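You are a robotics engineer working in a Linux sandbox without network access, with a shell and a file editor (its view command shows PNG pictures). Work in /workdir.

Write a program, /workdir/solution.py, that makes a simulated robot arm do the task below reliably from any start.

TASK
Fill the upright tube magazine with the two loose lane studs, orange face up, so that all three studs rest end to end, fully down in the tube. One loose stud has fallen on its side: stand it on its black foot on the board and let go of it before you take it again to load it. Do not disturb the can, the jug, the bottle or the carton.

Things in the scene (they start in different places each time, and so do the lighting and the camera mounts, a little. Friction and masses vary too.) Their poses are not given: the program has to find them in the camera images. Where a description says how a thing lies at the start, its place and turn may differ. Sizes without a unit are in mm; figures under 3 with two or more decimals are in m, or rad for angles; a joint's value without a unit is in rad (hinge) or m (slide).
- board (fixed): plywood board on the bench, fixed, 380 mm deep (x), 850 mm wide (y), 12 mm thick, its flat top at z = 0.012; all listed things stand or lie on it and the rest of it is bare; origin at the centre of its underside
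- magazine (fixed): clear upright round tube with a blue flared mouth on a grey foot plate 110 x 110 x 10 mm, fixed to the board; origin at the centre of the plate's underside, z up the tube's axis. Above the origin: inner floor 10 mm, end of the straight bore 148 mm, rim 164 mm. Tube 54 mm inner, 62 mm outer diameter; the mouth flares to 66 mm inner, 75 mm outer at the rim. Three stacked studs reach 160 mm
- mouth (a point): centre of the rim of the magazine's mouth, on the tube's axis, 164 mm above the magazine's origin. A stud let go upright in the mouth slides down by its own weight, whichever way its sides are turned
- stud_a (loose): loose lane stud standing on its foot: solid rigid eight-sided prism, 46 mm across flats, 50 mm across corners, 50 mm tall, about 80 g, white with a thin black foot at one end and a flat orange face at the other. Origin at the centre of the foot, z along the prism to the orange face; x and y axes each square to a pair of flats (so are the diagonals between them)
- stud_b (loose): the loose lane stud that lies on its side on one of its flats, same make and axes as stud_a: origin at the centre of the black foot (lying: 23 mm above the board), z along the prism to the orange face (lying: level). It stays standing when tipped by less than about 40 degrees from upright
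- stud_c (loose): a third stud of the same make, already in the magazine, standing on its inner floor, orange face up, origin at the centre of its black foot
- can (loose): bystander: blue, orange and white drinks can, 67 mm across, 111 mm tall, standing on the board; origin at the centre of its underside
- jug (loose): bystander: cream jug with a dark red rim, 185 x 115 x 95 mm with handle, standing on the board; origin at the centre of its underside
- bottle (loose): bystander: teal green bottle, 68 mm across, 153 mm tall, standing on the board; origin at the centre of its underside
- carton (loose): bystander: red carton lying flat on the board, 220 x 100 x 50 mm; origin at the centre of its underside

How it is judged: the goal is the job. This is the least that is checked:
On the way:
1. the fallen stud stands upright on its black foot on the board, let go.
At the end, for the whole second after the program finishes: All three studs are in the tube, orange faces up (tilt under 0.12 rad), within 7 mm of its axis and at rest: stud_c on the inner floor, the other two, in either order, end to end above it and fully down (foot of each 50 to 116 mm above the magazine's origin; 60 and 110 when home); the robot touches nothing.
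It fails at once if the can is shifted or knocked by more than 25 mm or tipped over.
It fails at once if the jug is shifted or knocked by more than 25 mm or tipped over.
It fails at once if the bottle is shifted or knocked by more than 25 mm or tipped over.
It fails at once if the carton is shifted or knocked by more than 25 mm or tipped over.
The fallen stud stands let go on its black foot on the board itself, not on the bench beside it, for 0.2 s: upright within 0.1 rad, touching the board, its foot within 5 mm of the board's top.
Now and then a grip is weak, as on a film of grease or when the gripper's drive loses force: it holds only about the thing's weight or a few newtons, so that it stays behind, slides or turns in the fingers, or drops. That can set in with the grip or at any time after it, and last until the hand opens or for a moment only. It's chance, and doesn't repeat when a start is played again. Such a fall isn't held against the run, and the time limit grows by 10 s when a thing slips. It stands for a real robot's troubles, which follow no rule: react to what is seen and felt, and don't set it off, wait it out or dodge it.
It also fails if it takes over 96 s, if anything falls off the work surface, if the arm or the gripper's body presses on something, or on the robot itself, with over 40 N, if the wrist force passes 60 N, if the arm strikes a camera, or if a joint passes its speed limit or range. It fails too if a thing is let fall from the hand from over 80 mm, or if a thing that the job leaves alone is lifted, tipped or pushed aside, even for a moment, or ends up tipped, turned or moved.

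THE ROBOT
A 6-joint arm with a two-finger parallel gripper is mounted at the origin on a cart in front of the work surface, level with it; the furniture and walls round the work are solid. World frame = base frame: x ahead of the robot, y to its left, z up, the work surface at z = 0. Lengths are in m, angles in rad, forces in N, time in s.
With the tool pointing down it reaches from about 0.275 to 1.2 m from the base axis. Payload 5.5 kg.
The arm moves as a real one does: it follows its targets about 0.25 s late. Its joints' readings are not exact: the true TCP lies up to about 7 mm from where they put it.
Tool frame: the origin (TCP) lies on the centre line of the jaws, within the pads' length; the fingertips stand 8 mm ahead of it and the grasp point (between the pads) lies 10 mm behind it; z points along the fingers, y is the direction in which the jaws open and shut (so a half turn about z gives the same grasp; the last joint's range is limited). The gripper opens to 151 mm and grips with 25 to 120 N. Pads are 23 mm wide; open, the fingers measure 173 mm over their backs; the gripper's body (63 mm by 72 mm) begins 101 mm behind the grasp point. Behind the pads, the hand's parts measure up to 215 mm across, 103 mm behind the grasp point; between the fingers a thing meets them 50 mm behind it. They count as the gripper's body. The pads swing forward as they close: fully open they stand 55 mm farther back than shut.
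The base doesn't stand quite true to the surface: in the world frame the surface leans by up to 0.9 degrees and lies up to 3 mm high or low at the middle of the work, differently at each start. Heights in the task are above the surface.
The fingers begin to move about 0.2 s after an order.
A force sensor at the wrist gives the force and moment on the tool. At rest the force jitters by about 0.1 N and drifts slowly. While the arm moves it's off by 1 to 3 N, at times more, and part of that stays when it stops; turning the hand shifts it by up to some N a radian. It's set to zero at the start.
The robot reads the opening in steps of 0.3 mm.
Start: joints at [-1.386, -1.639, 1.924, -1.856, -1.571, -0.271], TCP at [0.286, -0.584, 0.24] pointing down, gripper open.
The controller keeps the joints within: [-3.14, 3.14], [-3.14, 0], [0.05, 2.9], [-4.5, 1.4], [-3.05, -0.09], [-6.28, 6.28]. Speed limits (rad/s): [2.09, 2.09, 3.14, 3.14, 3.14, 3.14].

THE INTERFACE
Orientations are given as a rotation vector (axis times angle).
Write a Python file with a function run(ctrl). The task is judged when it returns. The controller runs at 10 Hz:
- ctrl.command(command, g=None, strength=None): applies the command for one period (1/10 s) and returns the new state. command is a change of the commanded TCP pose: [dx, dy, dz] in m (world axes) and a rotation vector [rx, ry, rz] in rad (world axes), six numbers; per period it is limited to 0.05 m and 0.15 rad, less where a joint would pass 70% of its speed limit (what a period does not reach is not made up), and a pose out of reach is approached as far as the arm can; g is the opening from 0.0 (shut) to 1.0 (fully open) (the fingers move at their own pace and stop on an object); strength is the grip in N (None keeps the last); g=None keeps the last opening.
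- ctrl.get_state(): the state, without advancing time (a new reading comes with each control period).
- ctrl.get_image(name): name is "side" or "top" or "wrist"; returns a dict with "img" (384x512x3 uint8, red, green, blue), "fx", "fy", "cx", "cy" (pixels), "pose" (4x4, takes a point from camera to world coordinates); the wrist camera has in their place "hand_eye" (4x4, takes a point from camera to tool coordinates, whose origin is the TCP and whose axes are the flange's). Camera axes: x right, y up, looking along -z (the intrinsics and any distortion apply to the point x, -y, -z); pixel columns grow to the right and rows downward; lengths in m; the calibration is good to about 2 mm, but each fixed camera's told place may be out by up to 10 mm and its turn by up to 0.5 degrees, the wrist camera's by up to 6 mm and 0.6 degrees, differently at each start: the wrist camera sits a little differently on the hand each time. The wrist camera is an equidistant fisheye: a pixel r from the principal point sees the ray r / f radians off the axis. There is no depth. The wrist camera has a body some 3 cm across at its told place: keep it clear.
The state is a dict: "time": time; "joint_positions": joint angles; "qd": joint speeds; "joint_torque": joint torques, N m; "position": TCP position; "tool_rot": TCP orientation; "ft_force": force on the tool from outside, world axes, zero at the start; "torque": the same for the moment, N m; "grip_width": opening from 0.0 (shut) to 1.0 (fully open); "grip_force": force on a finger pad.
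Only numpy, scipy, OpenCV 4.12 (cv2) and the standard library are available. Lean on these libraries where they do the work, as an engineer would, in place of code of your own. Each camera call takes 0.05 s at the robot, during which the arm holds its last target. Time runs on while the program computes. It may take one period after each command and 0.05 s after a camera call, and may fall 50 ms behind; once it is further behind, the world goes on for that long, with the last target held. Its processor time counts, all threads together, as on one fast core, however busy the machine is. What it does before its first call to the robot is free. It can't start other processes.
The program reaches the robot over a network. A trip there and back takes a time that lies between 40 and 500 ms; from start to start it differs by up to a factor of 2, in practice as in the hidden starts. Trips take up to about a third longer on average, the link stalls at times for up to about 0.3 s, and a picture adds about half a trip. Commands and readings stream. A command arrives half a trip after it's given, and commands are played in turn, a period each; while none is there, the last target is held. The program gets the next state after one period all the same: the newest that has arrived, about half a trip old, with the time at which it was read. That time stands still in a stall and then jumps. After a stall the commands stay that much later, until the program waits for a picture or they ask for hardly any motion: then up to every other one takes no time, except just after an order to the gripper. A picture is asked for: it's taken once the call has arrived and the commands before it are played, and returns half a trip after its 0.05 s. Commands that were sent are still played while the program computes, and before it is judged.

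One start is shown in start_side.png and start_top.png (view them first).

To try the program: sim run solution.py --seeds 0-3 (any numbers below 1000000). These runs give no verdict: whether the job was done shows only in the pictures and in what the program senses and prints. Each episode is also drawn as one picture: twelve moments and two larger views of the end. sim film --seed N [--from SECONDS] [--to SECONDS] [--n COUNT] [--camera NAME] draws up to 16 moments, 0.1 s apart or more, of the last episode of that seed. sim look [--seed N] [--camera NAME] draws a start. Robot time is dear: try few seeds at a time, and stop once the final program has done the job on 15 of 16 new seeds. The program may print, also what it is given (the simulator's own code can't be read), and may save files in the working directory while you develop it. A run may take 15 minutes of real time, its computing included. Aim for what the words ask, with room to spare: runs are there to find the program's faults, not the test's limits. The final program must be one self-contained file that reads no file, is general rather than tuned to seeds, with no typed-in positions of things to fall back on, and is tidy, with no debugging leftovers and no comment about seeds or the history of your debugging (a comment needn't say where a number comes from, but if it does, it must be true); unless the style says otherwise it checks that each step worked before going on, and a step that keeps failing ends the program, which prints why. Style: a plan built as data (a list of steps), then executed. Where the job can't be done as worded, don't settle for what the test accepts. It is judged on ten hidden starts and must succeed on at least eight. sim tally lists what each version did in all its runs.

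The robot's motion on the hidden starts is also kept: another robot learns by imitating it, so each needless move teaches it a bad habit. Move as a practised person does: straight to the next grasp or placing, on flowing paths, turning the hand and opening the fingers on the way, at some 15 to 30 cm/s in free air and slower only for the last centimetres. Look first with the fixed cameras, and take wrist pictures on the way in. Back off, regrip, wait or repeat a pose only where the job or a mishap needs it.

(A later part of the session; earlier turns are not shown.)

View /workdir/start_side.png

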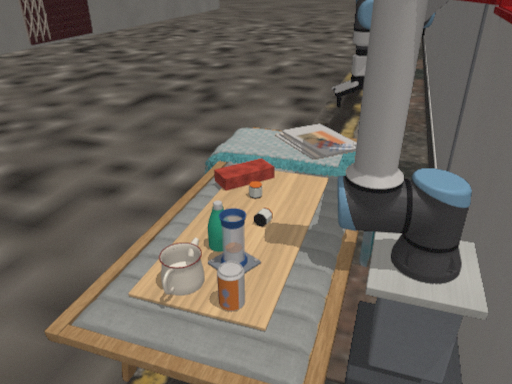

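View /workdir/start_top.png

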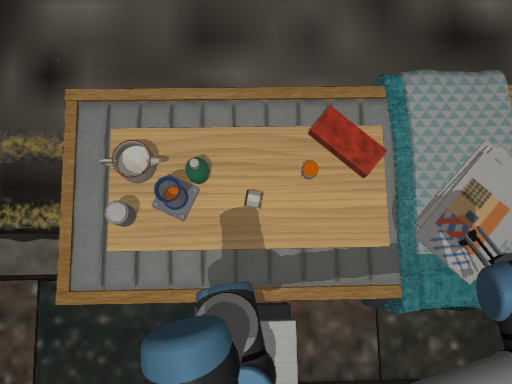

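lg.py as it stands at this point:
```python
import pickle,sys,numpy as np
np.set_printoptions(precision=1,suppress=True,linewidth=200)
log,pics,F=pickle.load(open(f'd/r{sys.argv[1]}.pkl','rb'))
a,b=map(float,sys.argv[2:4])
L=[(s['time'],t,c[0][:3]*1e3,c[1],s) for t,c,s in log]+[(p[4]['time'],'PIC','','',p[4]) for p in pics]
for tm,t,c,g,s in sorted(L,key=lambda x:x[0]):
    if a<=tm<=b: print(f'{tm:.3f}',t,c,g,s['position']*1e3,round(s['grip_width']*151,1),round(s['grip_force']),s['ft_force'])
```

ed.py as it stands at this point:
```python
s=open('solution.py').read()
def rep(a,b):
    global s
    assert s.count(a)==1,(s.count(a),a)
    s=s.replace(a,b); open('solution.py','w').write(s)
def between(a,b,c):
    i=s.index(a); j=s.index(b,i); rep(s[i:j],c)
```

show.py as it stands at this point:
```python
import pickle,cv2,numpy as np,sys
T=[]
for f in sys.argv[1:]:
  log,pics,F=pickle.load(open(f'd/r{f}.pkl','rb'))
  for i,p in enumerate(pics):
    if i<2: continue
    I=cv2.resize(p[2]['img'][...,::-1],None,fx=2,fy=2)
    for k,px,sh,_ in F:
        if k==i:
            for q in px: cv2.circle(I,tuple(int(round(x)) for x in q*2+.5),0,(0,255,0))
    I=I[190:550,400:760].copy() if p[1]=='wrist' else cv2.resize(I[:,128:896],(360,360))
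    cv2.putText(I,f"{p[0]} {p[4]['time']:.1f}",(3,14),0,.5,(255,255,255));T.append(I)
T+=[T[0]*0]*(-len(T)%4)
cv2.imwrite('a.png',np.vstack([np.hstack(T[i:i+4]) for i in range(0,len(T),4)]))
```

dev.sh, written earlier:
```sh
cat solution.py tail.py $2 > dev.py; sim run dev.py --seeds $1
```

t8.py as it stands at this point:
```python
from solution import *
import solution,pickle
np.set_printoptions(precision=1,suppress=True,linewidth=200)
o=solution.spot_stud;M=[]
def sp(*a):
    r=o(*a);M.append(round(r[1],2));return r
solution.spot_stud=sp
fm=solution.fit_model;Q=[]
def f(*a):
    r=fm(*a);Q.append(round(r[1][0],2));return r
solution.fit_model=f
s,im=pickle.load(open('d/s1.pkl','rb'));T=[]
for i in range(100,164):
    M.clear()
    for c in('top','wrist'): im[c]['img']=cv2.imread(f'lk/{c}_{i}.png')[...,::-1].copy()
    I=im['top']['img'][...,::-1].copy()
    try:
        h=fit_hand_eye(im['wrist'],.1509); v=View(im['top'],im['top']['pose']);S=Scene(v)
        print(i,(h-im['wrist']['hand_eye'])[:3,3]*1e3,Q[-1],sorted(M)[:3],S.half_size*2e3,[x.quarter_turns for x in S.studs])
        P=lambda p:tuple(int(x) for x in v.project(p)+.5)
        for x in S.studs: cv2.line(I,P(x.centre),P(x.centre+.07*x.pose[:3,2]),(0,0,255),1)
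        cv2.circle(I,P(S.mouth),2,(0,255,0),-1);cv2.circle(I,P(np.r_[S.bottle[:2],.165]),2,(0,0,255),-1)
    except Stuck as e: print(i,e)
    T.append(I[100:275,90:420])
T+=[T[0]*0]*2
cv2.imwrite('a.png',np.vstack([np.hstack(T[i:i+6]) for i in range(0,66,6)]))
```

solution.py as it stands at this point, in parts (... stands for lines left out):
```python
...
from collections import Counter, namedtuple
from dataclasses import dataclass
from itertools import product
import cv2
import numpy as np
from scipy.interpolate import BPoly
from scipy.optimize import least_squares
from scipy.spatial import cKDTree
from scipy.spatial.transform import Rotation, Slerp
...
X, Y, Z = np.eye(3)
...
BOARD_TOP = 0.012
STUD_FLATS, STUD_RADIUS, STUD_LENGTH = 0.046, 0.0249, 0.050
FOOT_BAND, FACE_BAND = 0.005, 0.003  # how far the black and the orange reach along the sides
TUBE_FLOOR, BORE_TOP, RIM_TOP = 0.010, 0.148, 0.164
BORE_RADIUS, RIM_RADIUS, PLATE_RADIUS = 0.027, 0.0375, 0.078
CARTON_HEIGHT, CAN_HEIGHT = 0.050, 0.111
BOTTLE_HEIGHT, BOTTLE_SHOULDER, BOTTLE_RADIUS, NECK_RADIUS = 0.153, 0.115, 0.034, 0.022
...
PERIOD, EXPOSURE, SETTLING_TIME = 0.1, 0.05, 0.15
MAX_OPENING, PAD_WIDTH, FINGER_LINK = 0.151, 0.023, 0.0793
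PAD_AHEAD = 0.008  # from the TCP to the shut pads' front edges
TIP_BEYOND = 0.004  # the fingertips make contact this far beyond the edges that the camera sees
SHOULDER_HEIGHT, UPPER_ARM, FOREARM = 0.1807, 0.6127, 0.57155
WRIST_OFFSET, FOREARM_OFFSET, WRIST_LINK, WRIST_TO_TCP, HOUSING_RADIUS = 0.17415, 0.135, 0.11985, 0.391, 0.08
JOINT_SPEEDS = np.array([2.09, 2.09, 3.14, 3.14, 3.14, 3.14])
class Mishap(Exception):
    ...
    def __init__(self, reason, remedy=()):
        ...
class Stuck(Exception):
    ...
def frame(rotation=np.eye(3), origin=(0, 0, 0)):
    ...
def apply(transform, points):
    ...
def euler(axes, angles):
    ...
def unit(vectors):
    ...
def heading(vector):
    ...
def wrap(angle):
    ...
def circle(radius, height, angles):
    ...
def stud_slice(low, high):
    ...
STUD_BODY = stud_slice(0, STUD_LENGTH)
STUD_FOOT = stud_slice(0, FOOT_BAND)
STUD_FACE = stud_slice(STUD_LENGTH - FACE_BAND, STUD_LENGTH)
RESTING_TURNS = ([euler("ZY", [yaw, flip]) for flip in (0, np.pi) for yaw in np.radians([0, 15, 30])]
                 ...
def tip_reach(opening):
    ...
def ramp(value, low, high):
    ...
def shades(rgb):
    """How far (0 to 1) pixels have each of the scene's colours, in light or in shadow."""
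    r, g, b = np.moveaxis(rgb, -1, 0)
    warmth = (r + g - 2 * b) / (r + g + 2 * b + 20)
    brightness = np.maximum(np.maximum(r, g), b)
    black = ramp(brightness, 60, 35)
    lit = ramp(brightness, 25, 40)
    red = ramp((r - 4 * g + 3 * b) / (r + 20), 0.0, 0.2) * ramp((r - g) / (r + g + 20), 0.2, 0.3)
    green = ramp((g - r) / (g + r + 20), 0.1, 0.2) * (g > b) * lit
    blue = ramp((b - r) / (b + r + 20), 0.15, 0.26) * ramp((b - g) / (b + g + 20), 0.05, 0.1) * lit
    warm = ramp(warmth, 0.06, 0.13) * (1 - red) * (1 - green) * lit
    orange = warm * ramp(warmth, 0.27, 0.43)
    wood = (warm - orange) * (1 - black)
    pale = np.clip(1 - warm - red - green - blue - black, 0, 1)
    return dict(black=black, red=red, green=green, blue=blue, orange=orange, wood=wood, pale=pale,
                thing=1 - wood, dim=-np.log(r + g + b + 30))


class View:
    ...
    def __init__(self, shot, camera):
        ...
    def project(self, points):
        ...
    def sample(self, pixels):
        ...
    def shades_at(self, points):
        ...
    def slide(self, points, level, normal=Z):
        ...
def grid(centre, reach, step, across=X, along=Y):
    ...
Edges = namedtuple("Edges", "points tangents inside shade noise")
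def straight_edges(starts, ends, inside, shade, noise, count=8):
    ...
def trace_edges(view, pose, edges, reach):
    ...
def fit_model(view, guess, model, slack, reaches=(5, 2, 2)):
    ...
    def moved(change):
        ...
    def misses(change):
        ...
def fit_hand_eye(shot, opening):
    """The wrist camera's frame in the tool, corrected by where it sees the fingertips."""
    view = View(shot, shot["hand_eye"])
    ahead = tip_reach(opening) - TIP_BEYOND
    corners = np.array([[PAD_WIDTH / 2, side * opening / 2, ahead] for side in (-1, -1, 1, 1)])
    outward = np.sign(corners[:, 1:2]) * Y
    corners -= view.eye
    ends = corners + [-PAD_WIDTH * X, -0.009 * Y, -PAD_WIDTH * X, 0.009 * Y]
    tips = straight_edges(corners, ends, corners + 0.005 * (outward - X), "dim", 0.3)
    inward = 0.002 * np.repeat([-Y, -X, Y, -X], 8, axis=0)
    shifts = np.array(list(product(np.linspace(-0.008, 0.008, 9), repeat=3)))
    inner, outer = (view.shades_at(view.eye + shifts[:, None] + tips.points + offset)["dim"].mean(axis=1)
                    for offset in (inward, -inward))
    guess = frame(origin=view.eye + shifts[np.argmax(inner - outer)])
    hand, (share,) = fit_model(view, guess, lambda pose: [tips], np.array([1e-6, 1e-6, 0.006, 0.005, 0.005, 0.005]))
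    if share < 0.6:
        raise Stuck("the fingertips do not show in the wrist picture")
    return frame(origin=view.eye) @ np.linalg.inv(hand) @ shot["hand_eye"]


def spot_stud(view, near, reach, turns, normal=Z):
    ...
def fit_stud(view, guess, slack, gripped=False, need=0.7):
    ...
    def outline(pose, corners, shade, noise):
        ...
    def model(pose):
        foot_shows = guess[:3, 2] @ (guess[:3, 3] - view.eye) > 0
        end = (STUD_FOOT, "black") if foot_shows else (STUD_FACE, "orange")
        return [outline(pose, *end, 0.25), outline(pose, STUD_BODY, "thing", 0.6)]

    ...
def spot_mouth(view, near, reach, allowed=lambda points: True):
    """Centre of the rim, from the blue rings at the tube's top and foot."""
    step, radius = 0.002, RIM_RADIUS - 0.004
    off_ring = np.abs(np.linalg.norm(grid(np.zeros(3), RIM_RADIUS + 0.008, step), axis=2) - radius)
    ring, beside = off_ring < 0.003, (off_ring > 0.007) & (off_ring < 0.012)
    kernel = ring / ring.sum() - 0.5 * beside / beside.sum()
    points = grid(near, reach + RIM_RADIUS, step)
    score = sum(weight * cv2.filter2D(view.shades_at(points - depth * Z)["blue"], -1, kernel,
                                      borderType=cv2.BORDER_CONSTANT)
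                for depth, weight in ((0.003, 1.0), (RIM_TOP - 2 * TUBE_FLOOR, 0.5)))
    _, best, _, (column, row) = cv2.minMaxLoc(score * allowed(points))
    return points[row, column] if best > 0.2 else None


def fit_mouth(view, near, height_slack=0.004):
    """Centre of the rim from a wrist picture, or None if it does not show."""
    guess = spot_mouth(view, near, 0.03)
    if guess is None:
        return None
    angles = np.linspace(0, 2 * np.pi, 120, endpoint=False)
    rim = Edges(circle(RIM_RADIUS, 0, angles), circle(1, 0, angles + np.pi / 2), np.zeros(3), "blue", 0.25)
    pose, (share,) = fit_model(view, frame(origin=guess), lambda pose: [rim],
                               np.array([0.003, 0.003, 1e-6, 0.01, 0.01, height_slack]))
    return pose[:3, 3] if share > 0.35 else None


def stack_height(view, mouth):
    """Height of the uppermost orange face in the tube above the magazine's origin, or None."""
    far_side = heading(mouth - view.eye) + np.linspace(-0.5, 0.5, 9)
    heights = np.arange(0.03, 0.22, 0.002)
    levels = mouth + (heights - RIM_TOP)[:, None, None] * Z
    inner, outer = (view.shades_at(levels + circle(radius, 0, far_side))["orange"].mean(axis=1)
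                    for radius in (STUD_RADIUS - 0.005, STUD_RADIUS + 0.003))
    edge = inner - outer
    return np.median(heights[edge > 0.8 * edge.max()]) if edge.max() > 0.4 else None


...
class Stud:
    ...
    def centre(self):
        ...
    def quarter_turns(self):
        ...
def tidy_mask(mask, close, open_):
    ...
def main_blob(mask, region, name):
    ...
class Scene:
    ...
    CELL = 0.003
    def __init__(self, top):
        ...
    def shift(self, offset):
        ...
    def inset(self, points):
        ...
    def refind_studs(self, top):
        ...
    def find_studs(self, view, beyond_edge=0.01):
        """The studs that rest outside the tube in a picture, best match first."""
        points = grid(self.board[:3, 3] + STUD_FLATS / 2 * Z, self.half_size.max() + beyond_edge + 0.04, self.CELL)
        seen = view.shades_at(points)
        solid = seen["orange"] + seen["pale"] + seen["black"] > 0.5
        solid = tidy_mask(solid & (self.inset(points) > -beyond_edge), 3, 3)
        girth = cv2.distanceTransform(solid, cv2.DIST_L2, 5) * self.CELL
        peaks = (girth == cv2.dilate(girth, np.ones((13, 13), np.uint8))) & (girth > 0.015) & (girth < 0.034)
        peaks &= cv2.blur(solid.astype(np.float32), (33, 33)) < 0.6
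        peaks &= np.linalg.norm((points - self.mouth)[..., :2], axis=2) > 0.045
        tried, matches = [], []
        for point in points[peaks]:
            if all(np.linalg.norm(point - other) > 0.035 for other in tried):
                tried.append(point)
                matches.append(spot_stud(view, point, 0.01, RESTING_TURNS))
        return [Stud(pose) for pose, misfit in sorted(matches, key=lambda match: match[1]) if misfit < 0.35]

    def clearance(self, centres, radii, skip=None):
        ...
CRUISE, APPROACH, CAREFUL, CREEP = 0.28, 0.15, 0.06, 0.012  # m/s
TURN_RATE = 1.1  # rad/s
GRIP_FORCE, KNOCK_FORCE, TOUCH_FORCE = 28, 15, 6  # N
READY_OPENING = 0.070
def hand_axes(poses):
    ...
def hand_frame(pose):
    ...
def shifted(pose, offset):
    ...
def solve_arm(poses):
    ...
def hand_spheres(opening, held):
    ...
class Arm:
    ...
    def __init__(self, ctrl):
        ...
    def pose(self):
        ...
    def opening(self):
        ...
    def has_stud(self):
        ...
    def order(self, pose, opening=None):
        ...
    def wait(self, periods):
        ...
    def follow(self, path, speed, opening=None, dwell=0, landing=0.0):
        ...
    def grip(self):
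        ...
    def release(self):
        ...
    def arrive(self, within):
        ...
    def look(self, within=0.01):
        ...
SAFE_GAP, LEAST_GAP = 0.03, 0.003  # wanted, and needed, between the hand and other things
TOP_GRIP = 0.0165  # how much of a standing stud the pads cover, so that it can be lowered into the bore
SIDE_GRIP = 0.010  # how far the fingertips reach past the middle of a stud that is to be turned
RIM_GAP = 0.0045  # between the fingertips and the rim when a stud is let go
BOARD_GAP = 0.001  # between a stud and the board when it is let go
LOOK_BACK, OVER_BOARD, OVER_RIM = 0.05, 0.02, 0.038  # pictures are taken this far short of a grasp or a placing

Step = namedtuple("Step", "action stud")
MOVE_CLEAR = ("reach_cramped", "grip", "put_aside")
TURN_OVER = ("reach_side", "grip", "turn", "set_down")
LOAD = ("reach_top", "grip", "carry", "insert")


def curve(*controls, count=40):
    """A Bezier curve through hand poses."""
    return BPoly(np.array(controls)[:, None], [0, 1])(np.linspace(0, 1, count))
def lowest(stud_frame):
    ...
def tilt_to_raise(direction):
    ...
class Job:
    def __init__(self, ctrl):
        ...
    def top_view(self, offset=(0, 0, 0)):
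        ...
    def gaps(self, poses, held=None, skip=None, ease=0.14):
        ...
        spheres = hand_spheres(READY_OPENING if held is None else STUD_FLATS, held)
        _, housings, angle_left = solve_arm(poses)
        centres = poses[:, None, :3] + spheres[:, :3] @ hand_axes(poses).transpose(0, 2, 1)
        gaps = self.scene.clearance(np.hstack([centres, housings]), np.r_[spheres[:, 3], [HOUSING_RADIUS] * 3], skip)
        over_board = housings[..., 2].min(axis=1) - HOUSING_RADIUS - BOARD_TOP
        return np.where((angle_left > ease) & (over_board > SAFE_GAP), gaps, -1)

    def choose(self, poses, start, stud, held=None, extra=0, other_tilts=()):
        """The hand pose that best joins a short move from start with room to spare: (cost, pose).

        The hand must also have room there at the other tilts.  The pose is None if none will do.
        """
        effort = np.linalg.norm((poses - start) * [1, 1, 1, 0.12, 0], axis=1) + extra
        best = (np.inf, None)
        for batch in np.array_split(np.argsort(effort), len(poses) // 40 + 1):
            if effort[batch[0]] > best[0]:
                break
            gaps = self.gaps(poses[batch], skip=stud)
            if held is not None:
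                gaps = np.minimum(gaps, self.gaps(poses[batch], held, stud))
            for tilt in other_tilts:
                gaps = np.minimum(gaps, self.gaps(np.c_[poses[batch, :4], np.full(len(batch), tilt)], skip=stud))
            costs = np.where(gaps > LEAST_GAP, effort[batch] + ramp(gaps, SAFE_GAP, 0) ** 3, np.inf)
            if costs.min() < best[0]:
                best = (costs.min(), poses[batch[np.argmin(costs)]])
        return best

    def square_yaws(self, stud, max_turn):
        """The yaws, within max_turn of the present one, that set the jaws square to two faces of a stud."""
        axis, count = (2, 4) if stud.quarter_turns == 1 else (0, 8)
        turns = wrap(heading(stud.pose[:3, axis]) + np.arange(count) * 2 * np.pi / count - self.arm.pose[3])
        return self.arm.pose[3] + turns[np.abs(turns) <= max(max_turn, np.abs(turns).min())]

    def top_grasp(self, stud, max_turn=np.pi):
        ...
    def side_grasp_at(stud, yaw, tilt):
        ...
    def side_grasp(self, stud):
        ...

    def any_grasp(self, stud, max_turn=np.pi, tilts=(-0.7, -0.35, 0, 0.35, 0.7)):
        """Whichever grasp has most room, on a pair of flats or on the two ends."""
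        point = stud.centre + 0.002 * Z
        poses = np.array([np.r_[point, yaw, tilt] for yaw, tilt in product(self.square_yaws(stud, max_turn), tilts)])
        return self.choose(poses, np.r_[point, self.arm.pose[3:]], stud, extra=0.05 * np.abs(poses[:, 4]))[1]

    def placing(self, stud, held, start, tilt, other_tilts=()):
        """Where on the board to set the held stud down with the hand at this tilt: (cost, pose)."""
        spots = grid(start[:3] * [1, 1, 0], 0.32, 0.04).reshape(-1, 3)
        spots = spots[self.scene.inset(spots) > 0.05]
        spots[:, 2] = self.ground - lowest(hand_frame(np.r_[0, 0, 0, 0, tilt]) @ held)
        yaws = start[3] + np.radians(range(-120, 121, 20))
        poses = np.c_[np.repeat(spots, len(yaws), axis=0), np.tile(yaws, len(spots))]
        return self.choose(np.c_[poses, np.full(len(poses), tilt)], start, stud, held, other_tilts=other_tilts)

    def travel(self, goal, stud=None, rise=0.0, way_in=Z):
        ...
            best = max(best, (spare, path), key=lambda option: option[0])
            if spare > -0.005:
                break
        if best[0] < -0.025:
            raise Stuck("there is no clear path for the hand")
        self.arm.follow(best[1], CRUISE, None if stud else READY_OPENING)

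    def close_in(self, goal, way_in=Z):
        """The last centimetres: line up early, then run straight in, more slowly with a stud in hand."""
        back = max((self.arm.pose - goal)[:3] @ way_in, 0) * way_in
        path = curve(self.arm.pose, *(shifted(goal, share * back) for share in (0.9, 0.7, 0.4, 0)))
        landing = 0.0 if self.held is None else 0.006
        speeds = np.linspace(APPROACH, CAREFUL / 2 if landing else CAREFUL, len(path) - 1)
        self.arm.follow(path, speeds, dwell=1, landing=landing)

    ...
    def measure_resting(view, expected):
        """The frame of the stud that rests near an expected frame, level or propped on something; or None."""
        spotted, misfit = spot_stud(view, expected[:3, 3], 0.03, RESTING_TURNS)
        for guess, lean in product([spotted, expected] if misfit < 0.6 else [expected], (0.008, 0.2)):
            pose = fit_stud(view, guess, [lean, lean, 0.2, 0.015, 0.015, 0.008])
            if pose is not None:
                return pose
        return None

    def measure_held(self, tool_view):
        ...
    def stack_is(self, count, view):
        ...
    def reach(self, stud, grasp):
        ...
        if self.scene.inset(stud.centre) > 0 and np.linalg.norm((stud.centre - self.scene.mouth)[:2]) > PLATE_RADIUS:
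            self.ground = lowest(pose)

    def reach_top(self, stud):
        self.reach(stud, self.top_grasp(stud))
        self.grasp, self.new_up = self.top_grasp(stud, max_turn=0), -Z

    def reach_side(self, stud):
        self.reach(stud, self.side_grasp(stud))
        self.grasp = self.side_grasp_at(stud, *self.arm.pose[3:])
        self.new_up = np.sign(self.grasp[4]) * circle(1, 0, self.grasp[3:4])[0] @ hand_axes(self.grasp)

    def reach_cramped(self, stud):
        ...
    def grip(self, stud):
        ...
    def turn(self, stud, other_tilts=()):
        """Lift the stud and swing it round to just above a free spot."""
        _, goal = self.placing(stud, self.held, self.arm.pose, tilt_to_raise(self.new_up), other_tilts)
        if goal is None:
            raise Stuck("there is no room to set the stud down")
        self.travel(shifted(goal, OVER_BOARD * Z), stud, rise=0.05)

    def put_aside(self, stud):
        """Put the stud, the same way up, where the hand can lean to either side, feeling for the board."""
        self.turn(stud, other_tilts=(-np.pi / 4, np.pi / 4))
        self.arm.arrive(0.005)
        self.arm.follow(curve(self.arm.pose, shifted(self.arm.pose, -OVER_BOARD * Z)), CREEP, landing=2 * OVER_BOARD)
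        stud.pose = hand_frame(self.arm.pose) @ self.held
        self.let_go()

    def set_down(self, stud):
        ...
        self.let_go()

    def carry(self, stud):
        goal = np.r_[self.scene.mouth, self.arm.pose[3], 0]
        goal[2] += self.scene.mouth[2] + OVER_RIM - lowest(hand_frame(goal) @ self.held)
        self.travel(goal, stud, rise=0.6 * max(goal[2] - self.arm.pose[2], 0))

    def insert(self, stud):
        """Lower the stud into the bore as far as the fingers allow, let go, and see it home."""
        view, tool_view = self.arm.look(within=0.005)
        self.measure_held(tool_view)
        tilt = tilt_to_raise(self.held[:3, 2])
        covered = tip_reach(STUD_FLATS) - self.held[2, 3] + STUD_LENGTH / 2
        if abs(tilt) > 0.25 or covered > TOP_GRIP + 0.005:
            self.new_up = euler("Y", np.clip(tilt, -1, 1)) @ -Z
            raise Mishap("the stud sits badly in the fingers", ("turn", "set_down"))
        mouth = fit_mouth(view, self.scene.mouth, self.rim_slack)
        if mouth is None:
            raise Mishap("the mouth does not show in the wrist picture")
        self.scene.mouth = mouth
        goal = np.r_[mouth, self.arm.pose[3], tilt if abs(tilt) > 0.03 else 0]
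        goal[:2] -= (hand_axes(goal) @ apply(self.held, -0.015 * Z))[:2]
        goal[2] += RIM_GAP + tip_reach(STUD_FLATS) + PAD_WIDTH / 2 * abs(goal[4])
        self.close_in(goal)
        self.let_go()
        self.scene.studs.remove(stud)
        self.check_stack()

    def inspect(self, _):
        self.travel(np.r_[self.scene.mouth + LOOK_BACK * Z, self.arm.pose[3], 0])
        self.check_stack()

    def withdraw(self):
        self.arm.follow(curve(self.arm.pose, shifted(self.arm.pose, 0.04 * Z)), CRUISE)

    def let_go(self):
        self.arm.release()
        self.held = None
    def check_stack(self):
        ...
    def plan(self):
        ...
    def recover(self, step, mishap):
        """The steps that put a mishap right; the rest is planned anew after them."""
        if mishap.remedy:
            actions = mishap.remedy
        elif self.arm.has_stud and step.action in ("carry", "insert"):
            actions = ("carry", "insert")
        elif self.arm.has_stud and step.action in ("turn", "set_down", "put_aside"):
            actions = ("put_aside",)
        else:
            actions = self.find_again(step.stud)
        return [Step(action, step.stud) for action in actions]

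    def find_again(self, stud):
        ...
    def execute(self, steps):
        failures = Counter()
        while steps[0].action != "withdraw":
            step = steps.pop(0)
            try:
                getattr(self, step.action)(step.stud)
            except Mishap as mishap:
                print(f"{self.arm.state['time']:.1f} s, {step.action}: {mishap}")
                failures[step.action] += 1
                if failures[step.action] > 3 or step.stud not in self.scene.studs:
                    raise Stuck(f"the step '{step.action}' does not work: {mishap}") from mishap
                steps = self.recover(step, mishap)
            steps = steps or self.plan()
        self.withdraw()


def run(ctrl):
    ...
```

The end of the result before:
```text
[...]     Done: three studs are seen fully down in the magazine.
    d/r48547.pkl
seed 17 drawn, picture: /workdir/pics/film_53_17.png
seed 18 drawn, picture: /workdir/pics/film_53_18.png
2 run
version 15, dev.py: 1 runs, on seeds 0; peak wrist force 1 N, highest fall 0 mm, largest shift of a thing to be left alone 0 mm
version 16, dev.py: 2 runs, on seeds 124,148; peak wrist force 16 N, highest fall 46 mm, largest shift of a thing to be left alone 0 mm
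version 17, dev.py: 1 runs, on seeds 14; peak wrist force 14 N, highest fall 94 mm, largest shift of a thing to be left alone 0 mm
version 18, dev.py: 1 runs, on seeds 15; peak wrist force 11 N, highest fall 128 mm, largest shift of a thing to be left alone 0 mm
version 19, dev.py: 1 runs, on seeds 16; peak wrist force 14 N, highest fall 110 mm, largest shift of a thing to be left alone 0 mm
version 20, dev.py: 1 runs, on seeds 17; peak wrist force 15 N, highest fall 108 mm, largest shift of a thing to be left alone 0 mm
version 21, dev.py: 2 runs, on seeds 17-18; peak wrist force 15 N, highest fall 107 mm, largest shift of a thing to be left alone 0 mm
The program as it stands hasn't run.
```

```bash
cd /workdir; python3 lg.py 8298 5.7 6.7 | cut -c1-70; python3 - <<'E'
from ed import *
rep('misfit < 0.35]','misfit < 0.4]')
rep('abs(tilt) > 0.03','abs(tilt) > 0.05')
between('    def choose','    def square_yaws','''    def choose(self, poses, start, stud, held=None, extra=0, other_tilts=(), accept=lambda pose: True):
        """The hand pose that best joins a short move from start with room to spare: (cost, pose).

        The hand must also have room there at the other tilts.  The pose is None if none will do.
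        """
        effort = np.linalg.norm((poses - start) * [1, 1, 1, 0.12, 0], axis=1) + extra
        batches = np.array_split(np.argsort(effort), len(poses) // 40 + 1)
        costs = np.full(len(poses), np.inf)
        for batch, next_effort in zip(batches, [effort[later[0]] for later in batches[1:]] + [np.inf]):
            gaps = self.gaps(poses[batch], skip=stud)
            if held is not None:
                gaps = np.minimum(gaps, self.gaps(poses[batch], held, stud))
            for tilt in other_tilts:
                gaps = np.minimum(gaps, self.gaps(np.c_[poses[batch, :4], np.full(len(batch), tilt)], skip=stud))
            costs[batch] = np.where(gaps > LEAST_GAP, effort[batch] + ramp(gaps, SAFE_GAP, 0) ** 2, np.inf)
            while costs.min() < next_effort:
                best = np.argmin(costs)
                if accept(poses[best]):
                    return costs[best], poses[best]
                costs[best] = np.inf
        return np.inf, None

''')
between('    def placing','    def close_in','''    def placing(self, stud, held, start, tilt, **conditions):
        """Where on the board to set the held stud down with the hand at this tilt: (cost, pose)."""
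        spots = grid(start[:3] * [1, 1, 0], 0.32, 0.04).reshape(-1, 3)
        spots = spots[self.scene.inset(spots) > 0.045]
        spots[:, 2] = self.ground - lowest(hand_frame(np.r_[0, 0, 0, 0, tilt]) @ held)
        yaws = start[3] + np.radians(range(-120, 121, 20))
        poses = np.c_[np.repeat(spots, len(yaws), axis=0), np.tile(yaws, len(spots))]
        return self.choose(np.c_[poses, np.full(len(poses), tilt)], start, stud, held, **conditions)

    def route(self, goal, stud=None, rise=0.0, way_in=Z):
        """The lowest arc to a pose that clears everything, or None; stud is the one in the hand."""
        start = self.arm.pose
        drop = min(0.04, 0.2 * np.linalg.norm(goal[:2] - start[:2]))
        best = (-np.inf, None)
        for up, down in sorted(product((0, 0.04, 0.09, 0.16, 0.26), repeat=2), key=lambda arc: arc[0] + 1.2 * arc[1]):
            path = curve(start, shifted(start, (rise + up) * Z), shifted(goal, drop * way_in + down * Z), goal)
            gaps = self.gaps(path, self.held, stud, ease=0)
            near_ends = [gaps[end] + 0.2 * np.linalg.norm(path[:, :2] - path[end, :2], axis=1) for end in (0, -1)]
            spare = np.min(gaps - np.minimum(np.min(near_ends, axis=0), SAFE_GAP))
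            if spare > -0.005:
                return path
            if gaps.min() > min(gaps[0], gaps[-1], SAFE_GAP / 2) - 0.005 and spare > best[0]:
                best = (spare, path)
        return best[1]

    def travel(self, goal, stud=None, **shape):
        path = self.route(goal, stud, **shape)
        if path is None:
            raise Stuck("there is no clear path for the hand")
        self.arm.follow(path, CRUISE, None if stud else READY_OPENING)

''')
between('        _, goal = self.placing(stud, self.held','    def put_aside','''        def path_to(pose):
            return self.route(shifted(pose, OVER_BOARD * Z), stud, rise=0.05)

        _, goal = self.placing(stud, self.held, self.arm.pose, tilt_to_raise(self.new_up),
                               other_tilts=other_tilts, accept=lambda pose: path_to(pose) is not None)
        if goal is None:
            raise Stuck("there is no room to set the stud down")
        self.arm.follow(path_to(goal), CRUISE)

''')
E
python3 t9.py | grep -E "there|G-?[0-9] | -?[123]5\. .*\]|^121"; awk 'length>120' solution.py
```

```text
5.708 carry [11.9  9.  22.7] None [454.9 -31.3  71.3] 45.8 1 [-0.9  0.
5.817 carry [14.  10.6 20.7] None [459.9 -28.   88. ] 20.7 0 [-1.2 -0.
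5.908 carry [ 7.   5.3 10.4] None [467.  -23.2 105.3] 0.6 0 [ 0.6 -0.7
5.925 carry [3.5 2.6 5.2] None [468.6 -22.  108.6] 0.3 0 [-0.2 -1.3  0
6.108 carry [0. 0. 0.] 0.34 [486.5  -9.1 141.8] -0.0 0 [0.4 0.4 2.8]
6.217 carry [0. 0. 0.] None [492.7  -3.8 153. ] -0.0 0 [0.4 0.1 0.9]
6.317 carry [0. 0. 0.] None [496.3  -0.6 159.4] -0.0 0 [0.6 0.5 0.7]
6.408 carry [0. 0. 0.] 0 [498.7   1.4 163.5] -0.0 0 [ 0.4 -0.5  0.3]
6.517 carry [0. 0. 0.] None [500.2   2.7 166. ] 11.7 0 [ 0.  -0.3  0.1
6.608 carry [0. 0. 0.] None [500.8   3.3 167.1] 26.3 0 [0.2 0.4 0.2]
102 99/0 G99 28/7 8/10 G19 18/7 [-36.  35.   0.   0. -20.] 52/0 G50 29/7
105 71/0 G67 28/7 8/14 G8 8/11 [-36.  25. -40. -40. -20.] 27/0 G65 25/8
112 84/0 G81 28/10 8/15 G24 22/7 [-60.  35.   0.   0.  20.] 28/0 G57 28/15
121 48/0 G37 27/31 8/32 G22 22/17 [-48.  15. -40. 120. -20.] 50/0 G98 27/7
123 98/0 G96 28/7 there is no room for the hand round the stud
124 27/0 G12 10/20 8/32 G13 19/79 [-72.  15.   0.  40. -60.] 25/0 G45 25/25
125 43/0 G32 28/57 8/32 G99 42/23 [-156.   15.    0. -200.  -80.] 46/0 G99 26/21
129 36/0 G24 23/7 8/11 G6 8/48 [-72.  15. -40.   0.  80.] 67/0 G65 28/7
131 99/0 G99 28/7 8/29 G21 5/13 [-144.   25.    0.  -80.  -40.] 38/0 G68 27/9
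140 82/0 G61 28/7 8/10 G43 26/14 [-144.   35.  -80.   40.   40.] 34/0 G80 28/10
143 99/0 G99 28/7 8/30 G32 33/7 [-24.  35.   0.   0. -20.] 76/0 G87 28/7
144 54/0 G34 28/7 8/7 G99 57/7 [-156.   35.    0.    0.    0.] 41/0 G99 28/7
148 53/0 G49 25/10 8/27 G5 7/52 [-72.  15. -80.   0.  80.] 94/0 G93 28/7
151 44/0 G38 9/8 8/30 G29 30/7 [-24.  35.   0.   0.  60.] 47/0 G49 28/7
155 99/0 G99 28/7 8/8 G13 22/10 [-132.   15.    0.   40.  -20.] 32/0 G53 28/7
```

```bash
cd /workdir; python3 - <<'E'
from ed import *
rep('while steps[0].action != "withdraw":','while steps:')
rep('''            steps = steps or self.plan()
        self.withdraw()
''','''            if not steps and step.action != "withdraw":
                steps = self.plan()
''')
rep('def withdraw(self):','def withdraw(self, _):')
rep('def fit_mouth(view, near, height_slack=0.004)','def fit_mouth(view, near, height_slack=0.004)')
E
sim run solution.py --seeds 2000-2007
```

```text
seed 2000: ran (9.94 s, 0.19 s of it while the program computed)
  peaks (forces smoothed over 0.04 s; joint_speed as a share of its limit): {'wrist_N': 10.79, 'joint_speed': 0.27}
  printed:
    7.0 s, insert: the mouth does not show in the wrist picture
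    7.5 s, insert: the mouth does not show in the wrist picture
    8.1 s, insert: the mouth does not show in the wrist picture
    8.6 s, insert: the mouth does not show in the wrist picture
    Stopped: the step 'insert' does not work: the mouth does not show in the wrist picture.
seed 2001: ran (24.96 s, 0.2 s of it while the program computed)
  peaks (forces smoothed over 0.04 s; joint_speed as a share of its limit): {'wrist_N': 14.22, 'joint_speed': 0.34}
  printed:
    Done: three studs are seen fully down in the magazine.
seed 2002: ran (26.33 s, 0.39 s of it while the program computed)
  peaks (forces smoothed over 0.04 s; joint_speed as a share of its limit): {'wrist_N': 14.2, 'joint_speed': 0.4}
  printed:
    Done: three studs are seen fully down in the magazine.
seed 2003: ran (27.57 s, 0.27 s of it while the program computed)
  peaks (forces smoothed over 0.04 s; joint_speed as a share of its limit): {'wrist_N': 13.47, 'joint_speed': 0.33}
  printed:
    Done: three studs are seen fully down in the magazine.
seed 2004: ran (24.77 s, 0.26 s of it while the program computed)
  peaks (forces smoothed over 0.04 s; joint_speed as a share of its limit): {'wrist_N': 10.6, 'joint_speed': 0.48}
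  printed:
    Done: three studs are seen fully down in the magazine.
seed 2005: ran (25.57 s, 0.42 s of it while the program computed)
  peaks (forces smoothed over 0.04 s; joint_speed as a share of its limit): {'wrist_N': 14.72, 'joint_speed': 0.45}
  printed:
    Done: three studs are seen fully down in the magazine.
seed 2006: ran (26.67 s, 0.35 s of it while the program computed)
  peaks (forces smoothed over 0.04 s; joint_speed as a share of its limit): {'wrist_N': 11.51, 'joint_speed': 0.38}
  printed:
    Done: three studs are seen fully down in the magazine.
seed 2007: ran (25.87 s, 0.42 s of it while the program computed)
  peaks (forces smoothed over 0.04 s; joint_speed as a share of its limit): {'wrist_N': 11.19, 'joint_speed': 0.34}
  printed:
    Done: three studs are seen fully down in the magazine.
seed 2000 drawn, picture: /workdir/pics/film_61_2000.png
seed 2001 drawn, picture: /workdir/pics/film_61_2001.png
seed 2002 drawn, picture: /workdir/pics/film_61_2002.png
seed 2003 drawn, picture: /workdir/pics/film_61_2003.png
seed 2004 drawn, picture: /workdir/pics/film_61_2004.png
seed 2005 drawn, picture: /workdir/pics/film_61_2005.png
seed 2006 drawn, picture: /workdir/pics/film_61_2006.png
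seed 2007 drawn, picture: /workdir/pics/film_61_2007.png
8 run
```

```bash
cd /workdir; bash dev.sh 2000 | cut -c1-220; A=($(ls -t d/r*.pkl | head -1 | tr -dc '0-9\n')); python3 show.py $A
```

View /workdir/a.png

View /workdir/pics/film_61_2000.png

```text
seed 2000: ran (9.99 s, 0.23 s of it while the program computed)
  peaks (forces smoothed over 0.04 s; joint_speed as a share of its limit): {'wrist_N': 10.54, 'joint_speed': 0.27}
  printed:
      3.5 reach_top [484.8 -44.5 102.1 -75.    0. ] F[2.5 1.3 0.2] stud [480.3 -52.2  39.5] ground 14.4 [[0.72, 0.64]]
      5.0 grip      [480.3 -52.2  56.6 -65.3   0. ] F[-1.5  1.   9.7] w 45.0 f 30 []
      6.6 carry     [635.2  70.3 260.8 -65.3   0. ] F[-1.6  1.  10.6] fmin 29 []
      7.1 insert    [635.2  70.3 260.8 -65.3   0. ] F[ 1.3 -1.1  0.1] held [ 1.1  0.2 16.4] tilt 1.5 mouth [635.2  70.3 180.5] [[0.88, 0.52], [0.85, 0.54]]
    7.1 s, insert: the mouth does not show in the wrist picture
      7.5 carry     [635.2  70.3 261.4 -65.3   0. ] F[ 1.  -0.3 -0.4] fmin 29 []
      7.6 insert    [635.2  70.3 261.4 -65.3   0. ] F[ 0.9 -0.3 -0.4] held [ 1.   0.3 16.5] tilt 1.4 mouth [635.2  70.3 180.5] [[0.92, 0.58], [0.9, 0.56]]
    7.6 s, insert: the mouth does not show in the wrist picture
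      8.0 carry     [635.2  70.3 261.2 -65.3   0. ] F[ 1.  -0.5 -0.6] fmin 29 []
      8.1 insert    [635.2  70.3 261.2 -65.3   0. ] F[ 1.  -0.5 -0.6] held [ 1.2  0.2 16.2] tilt 1.5 mouth [635.2  70.3 180.5] [[0.9, 0.54], [0.92, 0.58]]
    8.1 s, insert: the mouth does not show in the wrist picture
      8.5 carry     [635.2  70.3 261.1 -65.3   0. ] F[ 1.  -0.3 -0.6] fmin 29 []
      8.7 insert    [635.2  70.3 261.1 -65.3   0. ] F[ 1.  -0.3 -0.6] held [ 0.8  0.3 16.7] tilt 1.1 mouth [635.2  70.3 180.5] [[0.88, 0.56], [0.88, 0.6]]
    8.7 s, insert: the mouth does not show in the wrist picture
    Stopped: the step 'insert' does not work: the mouth does not show in the wrist picture.
    d/r19368.pkl
seed 2000 drawn, picture: /workdir/pics/film_62_2000.png
1 run
```

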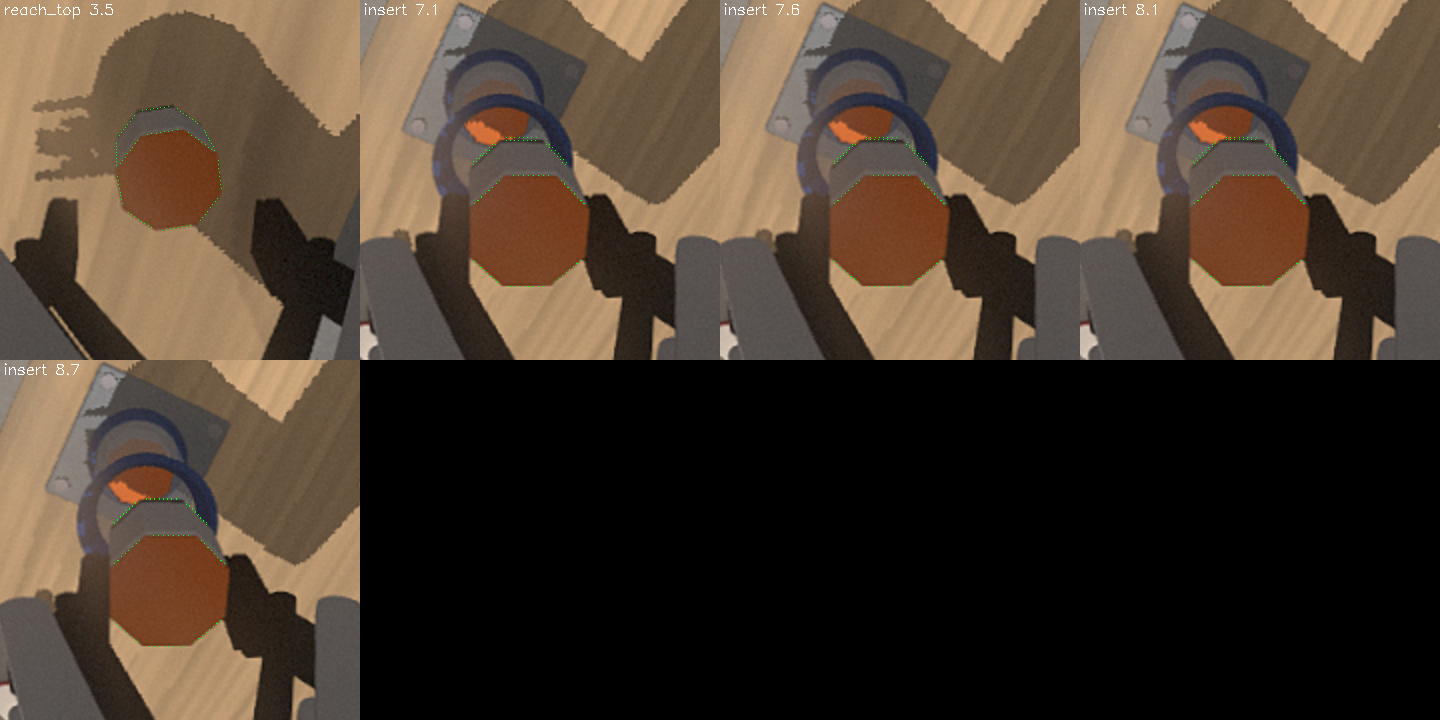

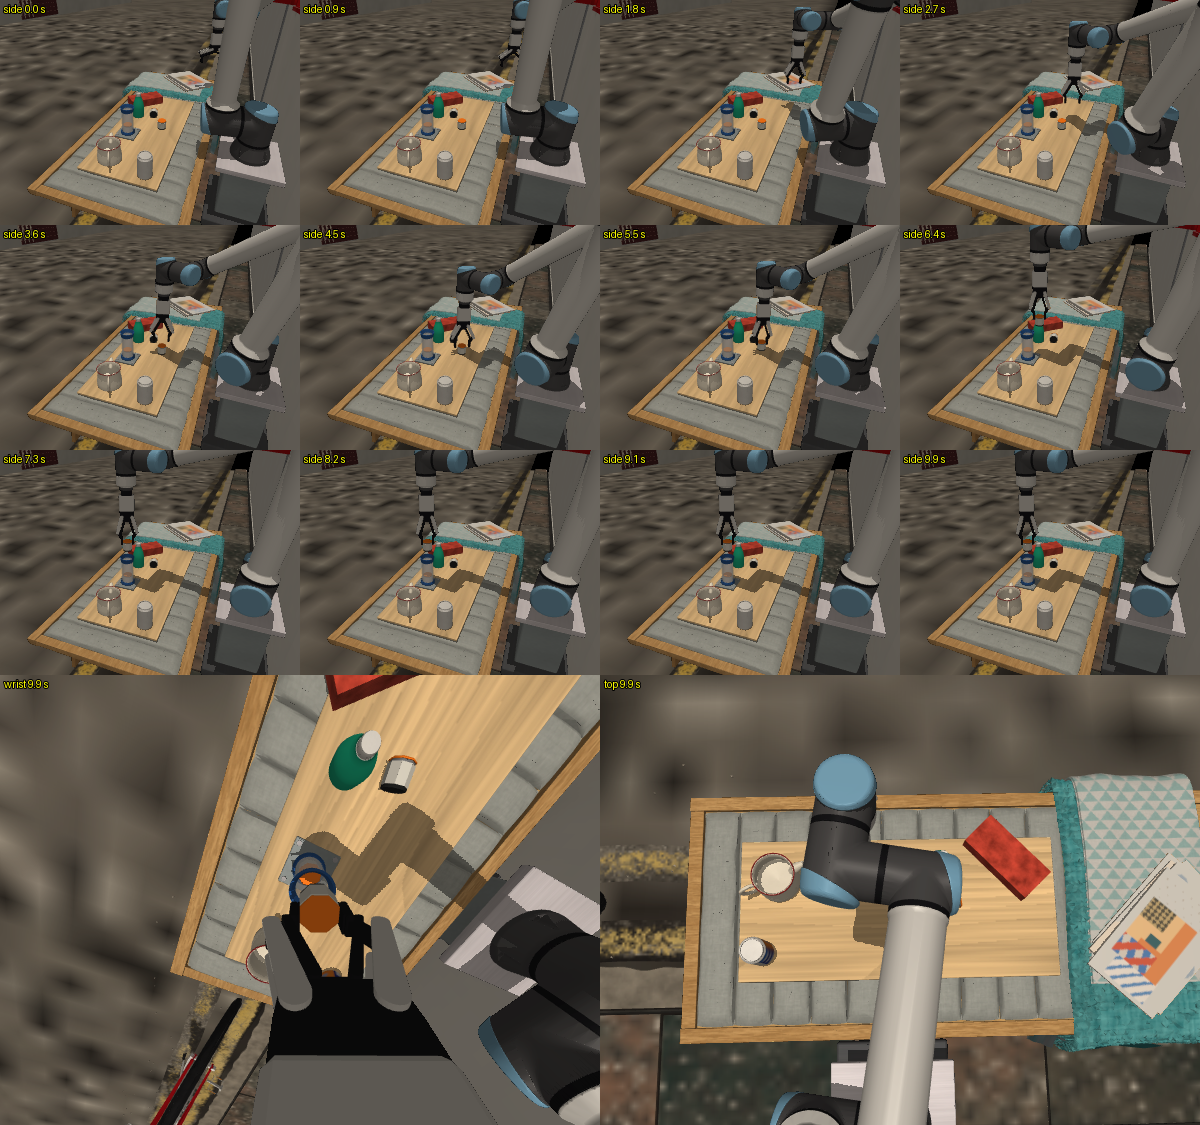

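```bash
cd /workdir; cp solution.py old.py; python3 - <<'E'
from ed import *
rep('''have each of the scene's colours, in light or in shadow."""''','''have each of the scene's colours, in light or in shadow.

    A smudge on the lens washes colours out, so edges are sought as steps on the graded scales
    dimmer, bluer and ruddier.
    """''')
rep('''    blue = ramp((b - r) / (b + r + 20), 0.15''','''    blueness = (b - r) / (b + r + 20)
    blue = ramp(blueness, 0.15''')
rep('''    return dict(black=black, red=red, green=green, blue=blue, orange=orange, wood=wood, pale=pale,
                thing=1 - wood, dim=-np.log(r + g + b + 30))''','''    return dict(black=black, red=red, green=green, orange=orange, wood=wood, pale=pale, thing=1 - wood,
                dimmer=-1.5 * np.log(r + g + b + 30), bluer=3 * ramp(blueness, -0.2, 0.3) * (1 - green),
                ruddier=2.5 * ramp(-blueness, 0.2, 0.55) * (1 - red))''')
rep('"dim", 0.3','"dimmer", 0.3')
rep('["dim"]','["dimmer"]')
rep('(STUD_FOOT, "black")','(STUD_FOOT, "dimmer")')
rep('(STUD_FACE, "orange")','(STUD_FACE, "ruddier")')
rep('- 0.5 * beside','- beside')
rep('["blue"]','["bluer"]')
rep('cv2.BORDER_CONSTANT','cv2.BORDER_REPLICATE')
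rep('np.zeros(3), "blue"','np.zeros(3), "bluer"')
rep('far_side))["orange"]','far_side))["ruddier"]')
rep('if misfit < 0.6 else [expected]','if misfit < 0.6 else [expected, spotted]')
rep('''does not show in the wrist picture")
        self.scene.mouth''','''does not show in the wrist picture", ("uncover_mouth", "insert"))
        self.scene.mouth''')
rep('''    def insert(self''','''    def uncover_mouth(self, _):
        """Draw back a little, so that the stud hides less of the rim and another part of the lens sees it."""
        aside = 0.015 * Z - 0.02 * hand_axes(self.arm.pose)[:, 0]
        self.arm.follow(curve(self.arm.pose, shifted(self.arm.pose, aside)), APPROACH)

    def insert(self''')
rep('step.action in ("carry", "insert")','step.action in ("carry", "uncover_mouth", "insert")')
E
cat > t10.py <<'E'
import pickle,glob,sys,types,importlib,cv2,numpy as np
from collections import defaultdict
from multiprocessing import Pool
np.set_printoptions(precision=1,suppress=True,linewidth=200)
def go(arg):
  name,al=arg;S=importlib.import_module(name);rng=np.random.default_rng(0);E=defaultdict(list);yy,xx=np.mgrid[:384,:512]
  for f in sorted(glob.glob('d/r*.pkl')):
    log,pics,F=pickle.load(open(f,'rb'));H=S.fit_hand_eye(pics[1][2],.1509)
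    if '19368' in f:
        if al==0:
          for p in pics[3:5]: print(name,S.fit_mouth(S.View(p[2],S.frame(S.Rotation.from_rotvec(p[4]['tool_rot']).as_matrix(),p[4]['position'])@H),np.array([.635,.07,.1805])))
        continue
    for i,p in enumerate(pics):
        fs=[x for x in F if x[0]==i]
        if i<2 or not fs or p[0] not in('insert','set_down','reach_top','reach_side'): continue
        c=rng.normal([285,190],25);a=al*np.exp(-((xx-c[0])**2+(yy-c[1])**2)/2/55**2)[...,None]
        I=p[2]['img'].astype('f4');I=I*(1-a)+a*cv2.blur(I,(151,151))*1.15+rng.normal(0,3,I.shape)*np.sqrt(a)
        st=iter([p[3],p[4]]*2);arm=S.Arm.__new__(S.Arm);arm.arrive=lambda w:0;arm.hand_eye=H;arm.gripping=True
        arm.ctrl=types.SimpleNamespace(get_state=lambda:next(st),get_image=lambda n:dict(p[2],img=I));v,tv=arm.look()
        j=S.Job.__new__(S.Job);j.arm=arm
        def rec(k,a,b): E[k].append(np.full(3,np.nan) if a is None else (a-b)*1e3)
        sf=[x for x in fs if len(x[2])==2 and x[2][0]>.7];mf=[x for x in fs if len(x[2])==1 and x[2][0]>.4]
        n=rng.normal(0,1,3)
        if sf and p[0].startswith('reach'):
            T=sf[-1][3];g=T.copy();g[:3,3]+=n*[.007,.007,.003];r=j.measure_resting(v,g);rec(p[0],None if r is None else r[:3,3],T[:3,3])
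        elif sf and np.linalg.norm(sf[-1][3][:3,3])<.1:
            T=sf[-1][3];j.held=T.copy();j.held[:3,3]+=n*.001
            try: j.measure_held(tv);rec('held',j.held[:3,3],T[:3,3])
            except S.Mishap: rec('held',None,0)
        if mf:
            T=mf[-1][3][:3,3];rec('mouth' if sf else 'open',S.fit_mouth(v,T+n*.003),T)
            if not sf:
                h=S.stack_height(v,T);rec('stack',None if h is None else np.full(3,(h-.035)%.05-.025),0)
  o=f'{name} {al}\n'
  for k,e in E.items(): e=np.array(e);o+=f'  {k:10s} n {len(e)} fail {np.isnan(e[:,0]).sum()} mean {np.nanmean(e,0)} sd {np.nanstd(e,0)} max {np.nanmax(abs(e),0)}\n'
  return o
print(*Pool(4).map(go,[('old',.45),('solution',0),('solution',.45),('solution',.6)]))
E
python3 t10.py; python3 t8.py | awk '{print $NF, $(NF-1)}' | sort | uniq -c
python3 - <<'E'
import old,solution,pickle,cv2,numpy as np
s,im=pickle.load(open('d/s1.pkl','rb'));d=[]
for i in range(100,164):
    for c in('top','wrist'): im[c]['img']=cv2.imread(f'lk/{c}_{i}.png')[...,::-1].copy()
    a,b=[np.r_[M.Scene(M.View(im['top'],im['top']['pose'])).mouth,M.fit_hand_eye(im['wrist'],.1509)[:3,3]] for M in(old,solution)];d.append(a-b)
print(abs(np.array(d)).max(0)*1e3)
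E
```

```text
solution [0.6 0.1 0.2]
solution [0.6 0.1 0.2]
old 0.45
  reach_top  n 53 fail 5 mean [-0.  0.  0.] sd [0.2 0.3 0.6] max [0.5 0.8 1.9]
  held       n 68 fail 4 mean [-0.4  0.1  0.5] sd [1.2 0.4 2. ] max [ 9.4  2.9 15.3]
  mouth      n 43 fail 30 mean [-0.  -0.  -0.2] sd [0.1 0.3 0.9] max [0.2 0.9 2.5]
  open       n 43 fail 12 mean [ 0.  0. -0.] sd [0.2 0.1 0.7] max [0.6 0.4 2.3]
  stack      n 43 fail 9 mean [-0.1 -0.1 -0.1] sd [3.1 3.1 3.1] max [8. 8. 8.]
  reach_side n 27 fail 10 mean [-0.3  0.6 -0.5] sd [0.9 1.  0.8] max [3.7 3.2 2.9]
 solution 0
  reach_top  n 53 fail 0 mean [ 0.  -0.   0.1] sd [0.  0.  0.1] max [0.1 0.1 0.3]
  held       n 68 fail 0 mean [ 0.1 -0.  -0.4] sd [0.4 0.  2. ] max [ 3.6  0.1 16.5]
  mouth      n 43 fail 0 mean [ 0.  -0.   0.2] sd [0.  0.  0.2] max [0.1 0.2 0.9]
  open       n 43 fail 0 mean [ 0.  -0.   0.1] sd [0.  0.  0.1] max [0.2 0.2 0.3]
  stack      n 43 fail 0 mean [-0.1 -0.1 -0.1] sd [3.8 3.8 3.8] max [10. 10. 10.]
  reach_side n 27 fail 0 mean [ 0.  -0.1  0.1] sd [0.1 0.1 0.1] max [0.2 0.2 0.3]
 solution 0.45
  reach_top  n 53 fail 0 mean [-0.  -0.   0.1] sd [0.2 0.2 0.3] max [0.5 0.7 1. ]
  held       n 68 fail 0 mean [-0.1  0.1  0.1] sd [0.3 0.5 0.4] max [1.6 3.9 1.1]
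  mouth      n 43 fail 0 mean [ 0.  -0.   0.2] sd [0.  0.  0.2] max [0.2 0.2 0.8]
  open       n 43 fail 0 mean [0.  0.  0.1] sd [0.  0.  0.1] max [0.1 0.2 0.3]
  stack      n 43 fail 0 mean [-0. -0. -0.] sd [3.7 3.7 3.7] max [10. 10. 10.]
  reach_side n 27 fail 1 mean [-0.1  0.1 -0.1] sd [0.5 0.5 0.9] max [2.1 1.7 2.4]
 solution 0.6
  reach_top  n 53 fail 0 mean [-0.  -0.1  0.2] sd [0.2 0.2 0.4] max [0.6 0.8 1.1]
  held       n 68 fail 0 mean [-0.1  0.1  0.1] sd [0.3 0.5 0.7] max [1.7 4.  4.7]
  mouth      n 43 fail 0 mean [ 0.  -0.   0.3] sd [0.1 0.1 0.3] max [0.3 0.5 1.2]
  open       n 43 fail 0 mean [-0.   0.   0.1] sd [0.1 0.1 0.1] max [0.2 0.2 0.3]
  stack      n 43 fail 0 mean [-0. -0. -0.] sd [3.7 3.7 3.7] max [10. 10. 10.]
  reach_side n 27 fail 5 mean [-0.2  0.1 -0.2] sd [0.5 0.7 0.9] max [2.1 2.  2.4]

     64 1] [0,
[2.         2.         0.         0.02407689 0.02702535 0.0451453 ]
```

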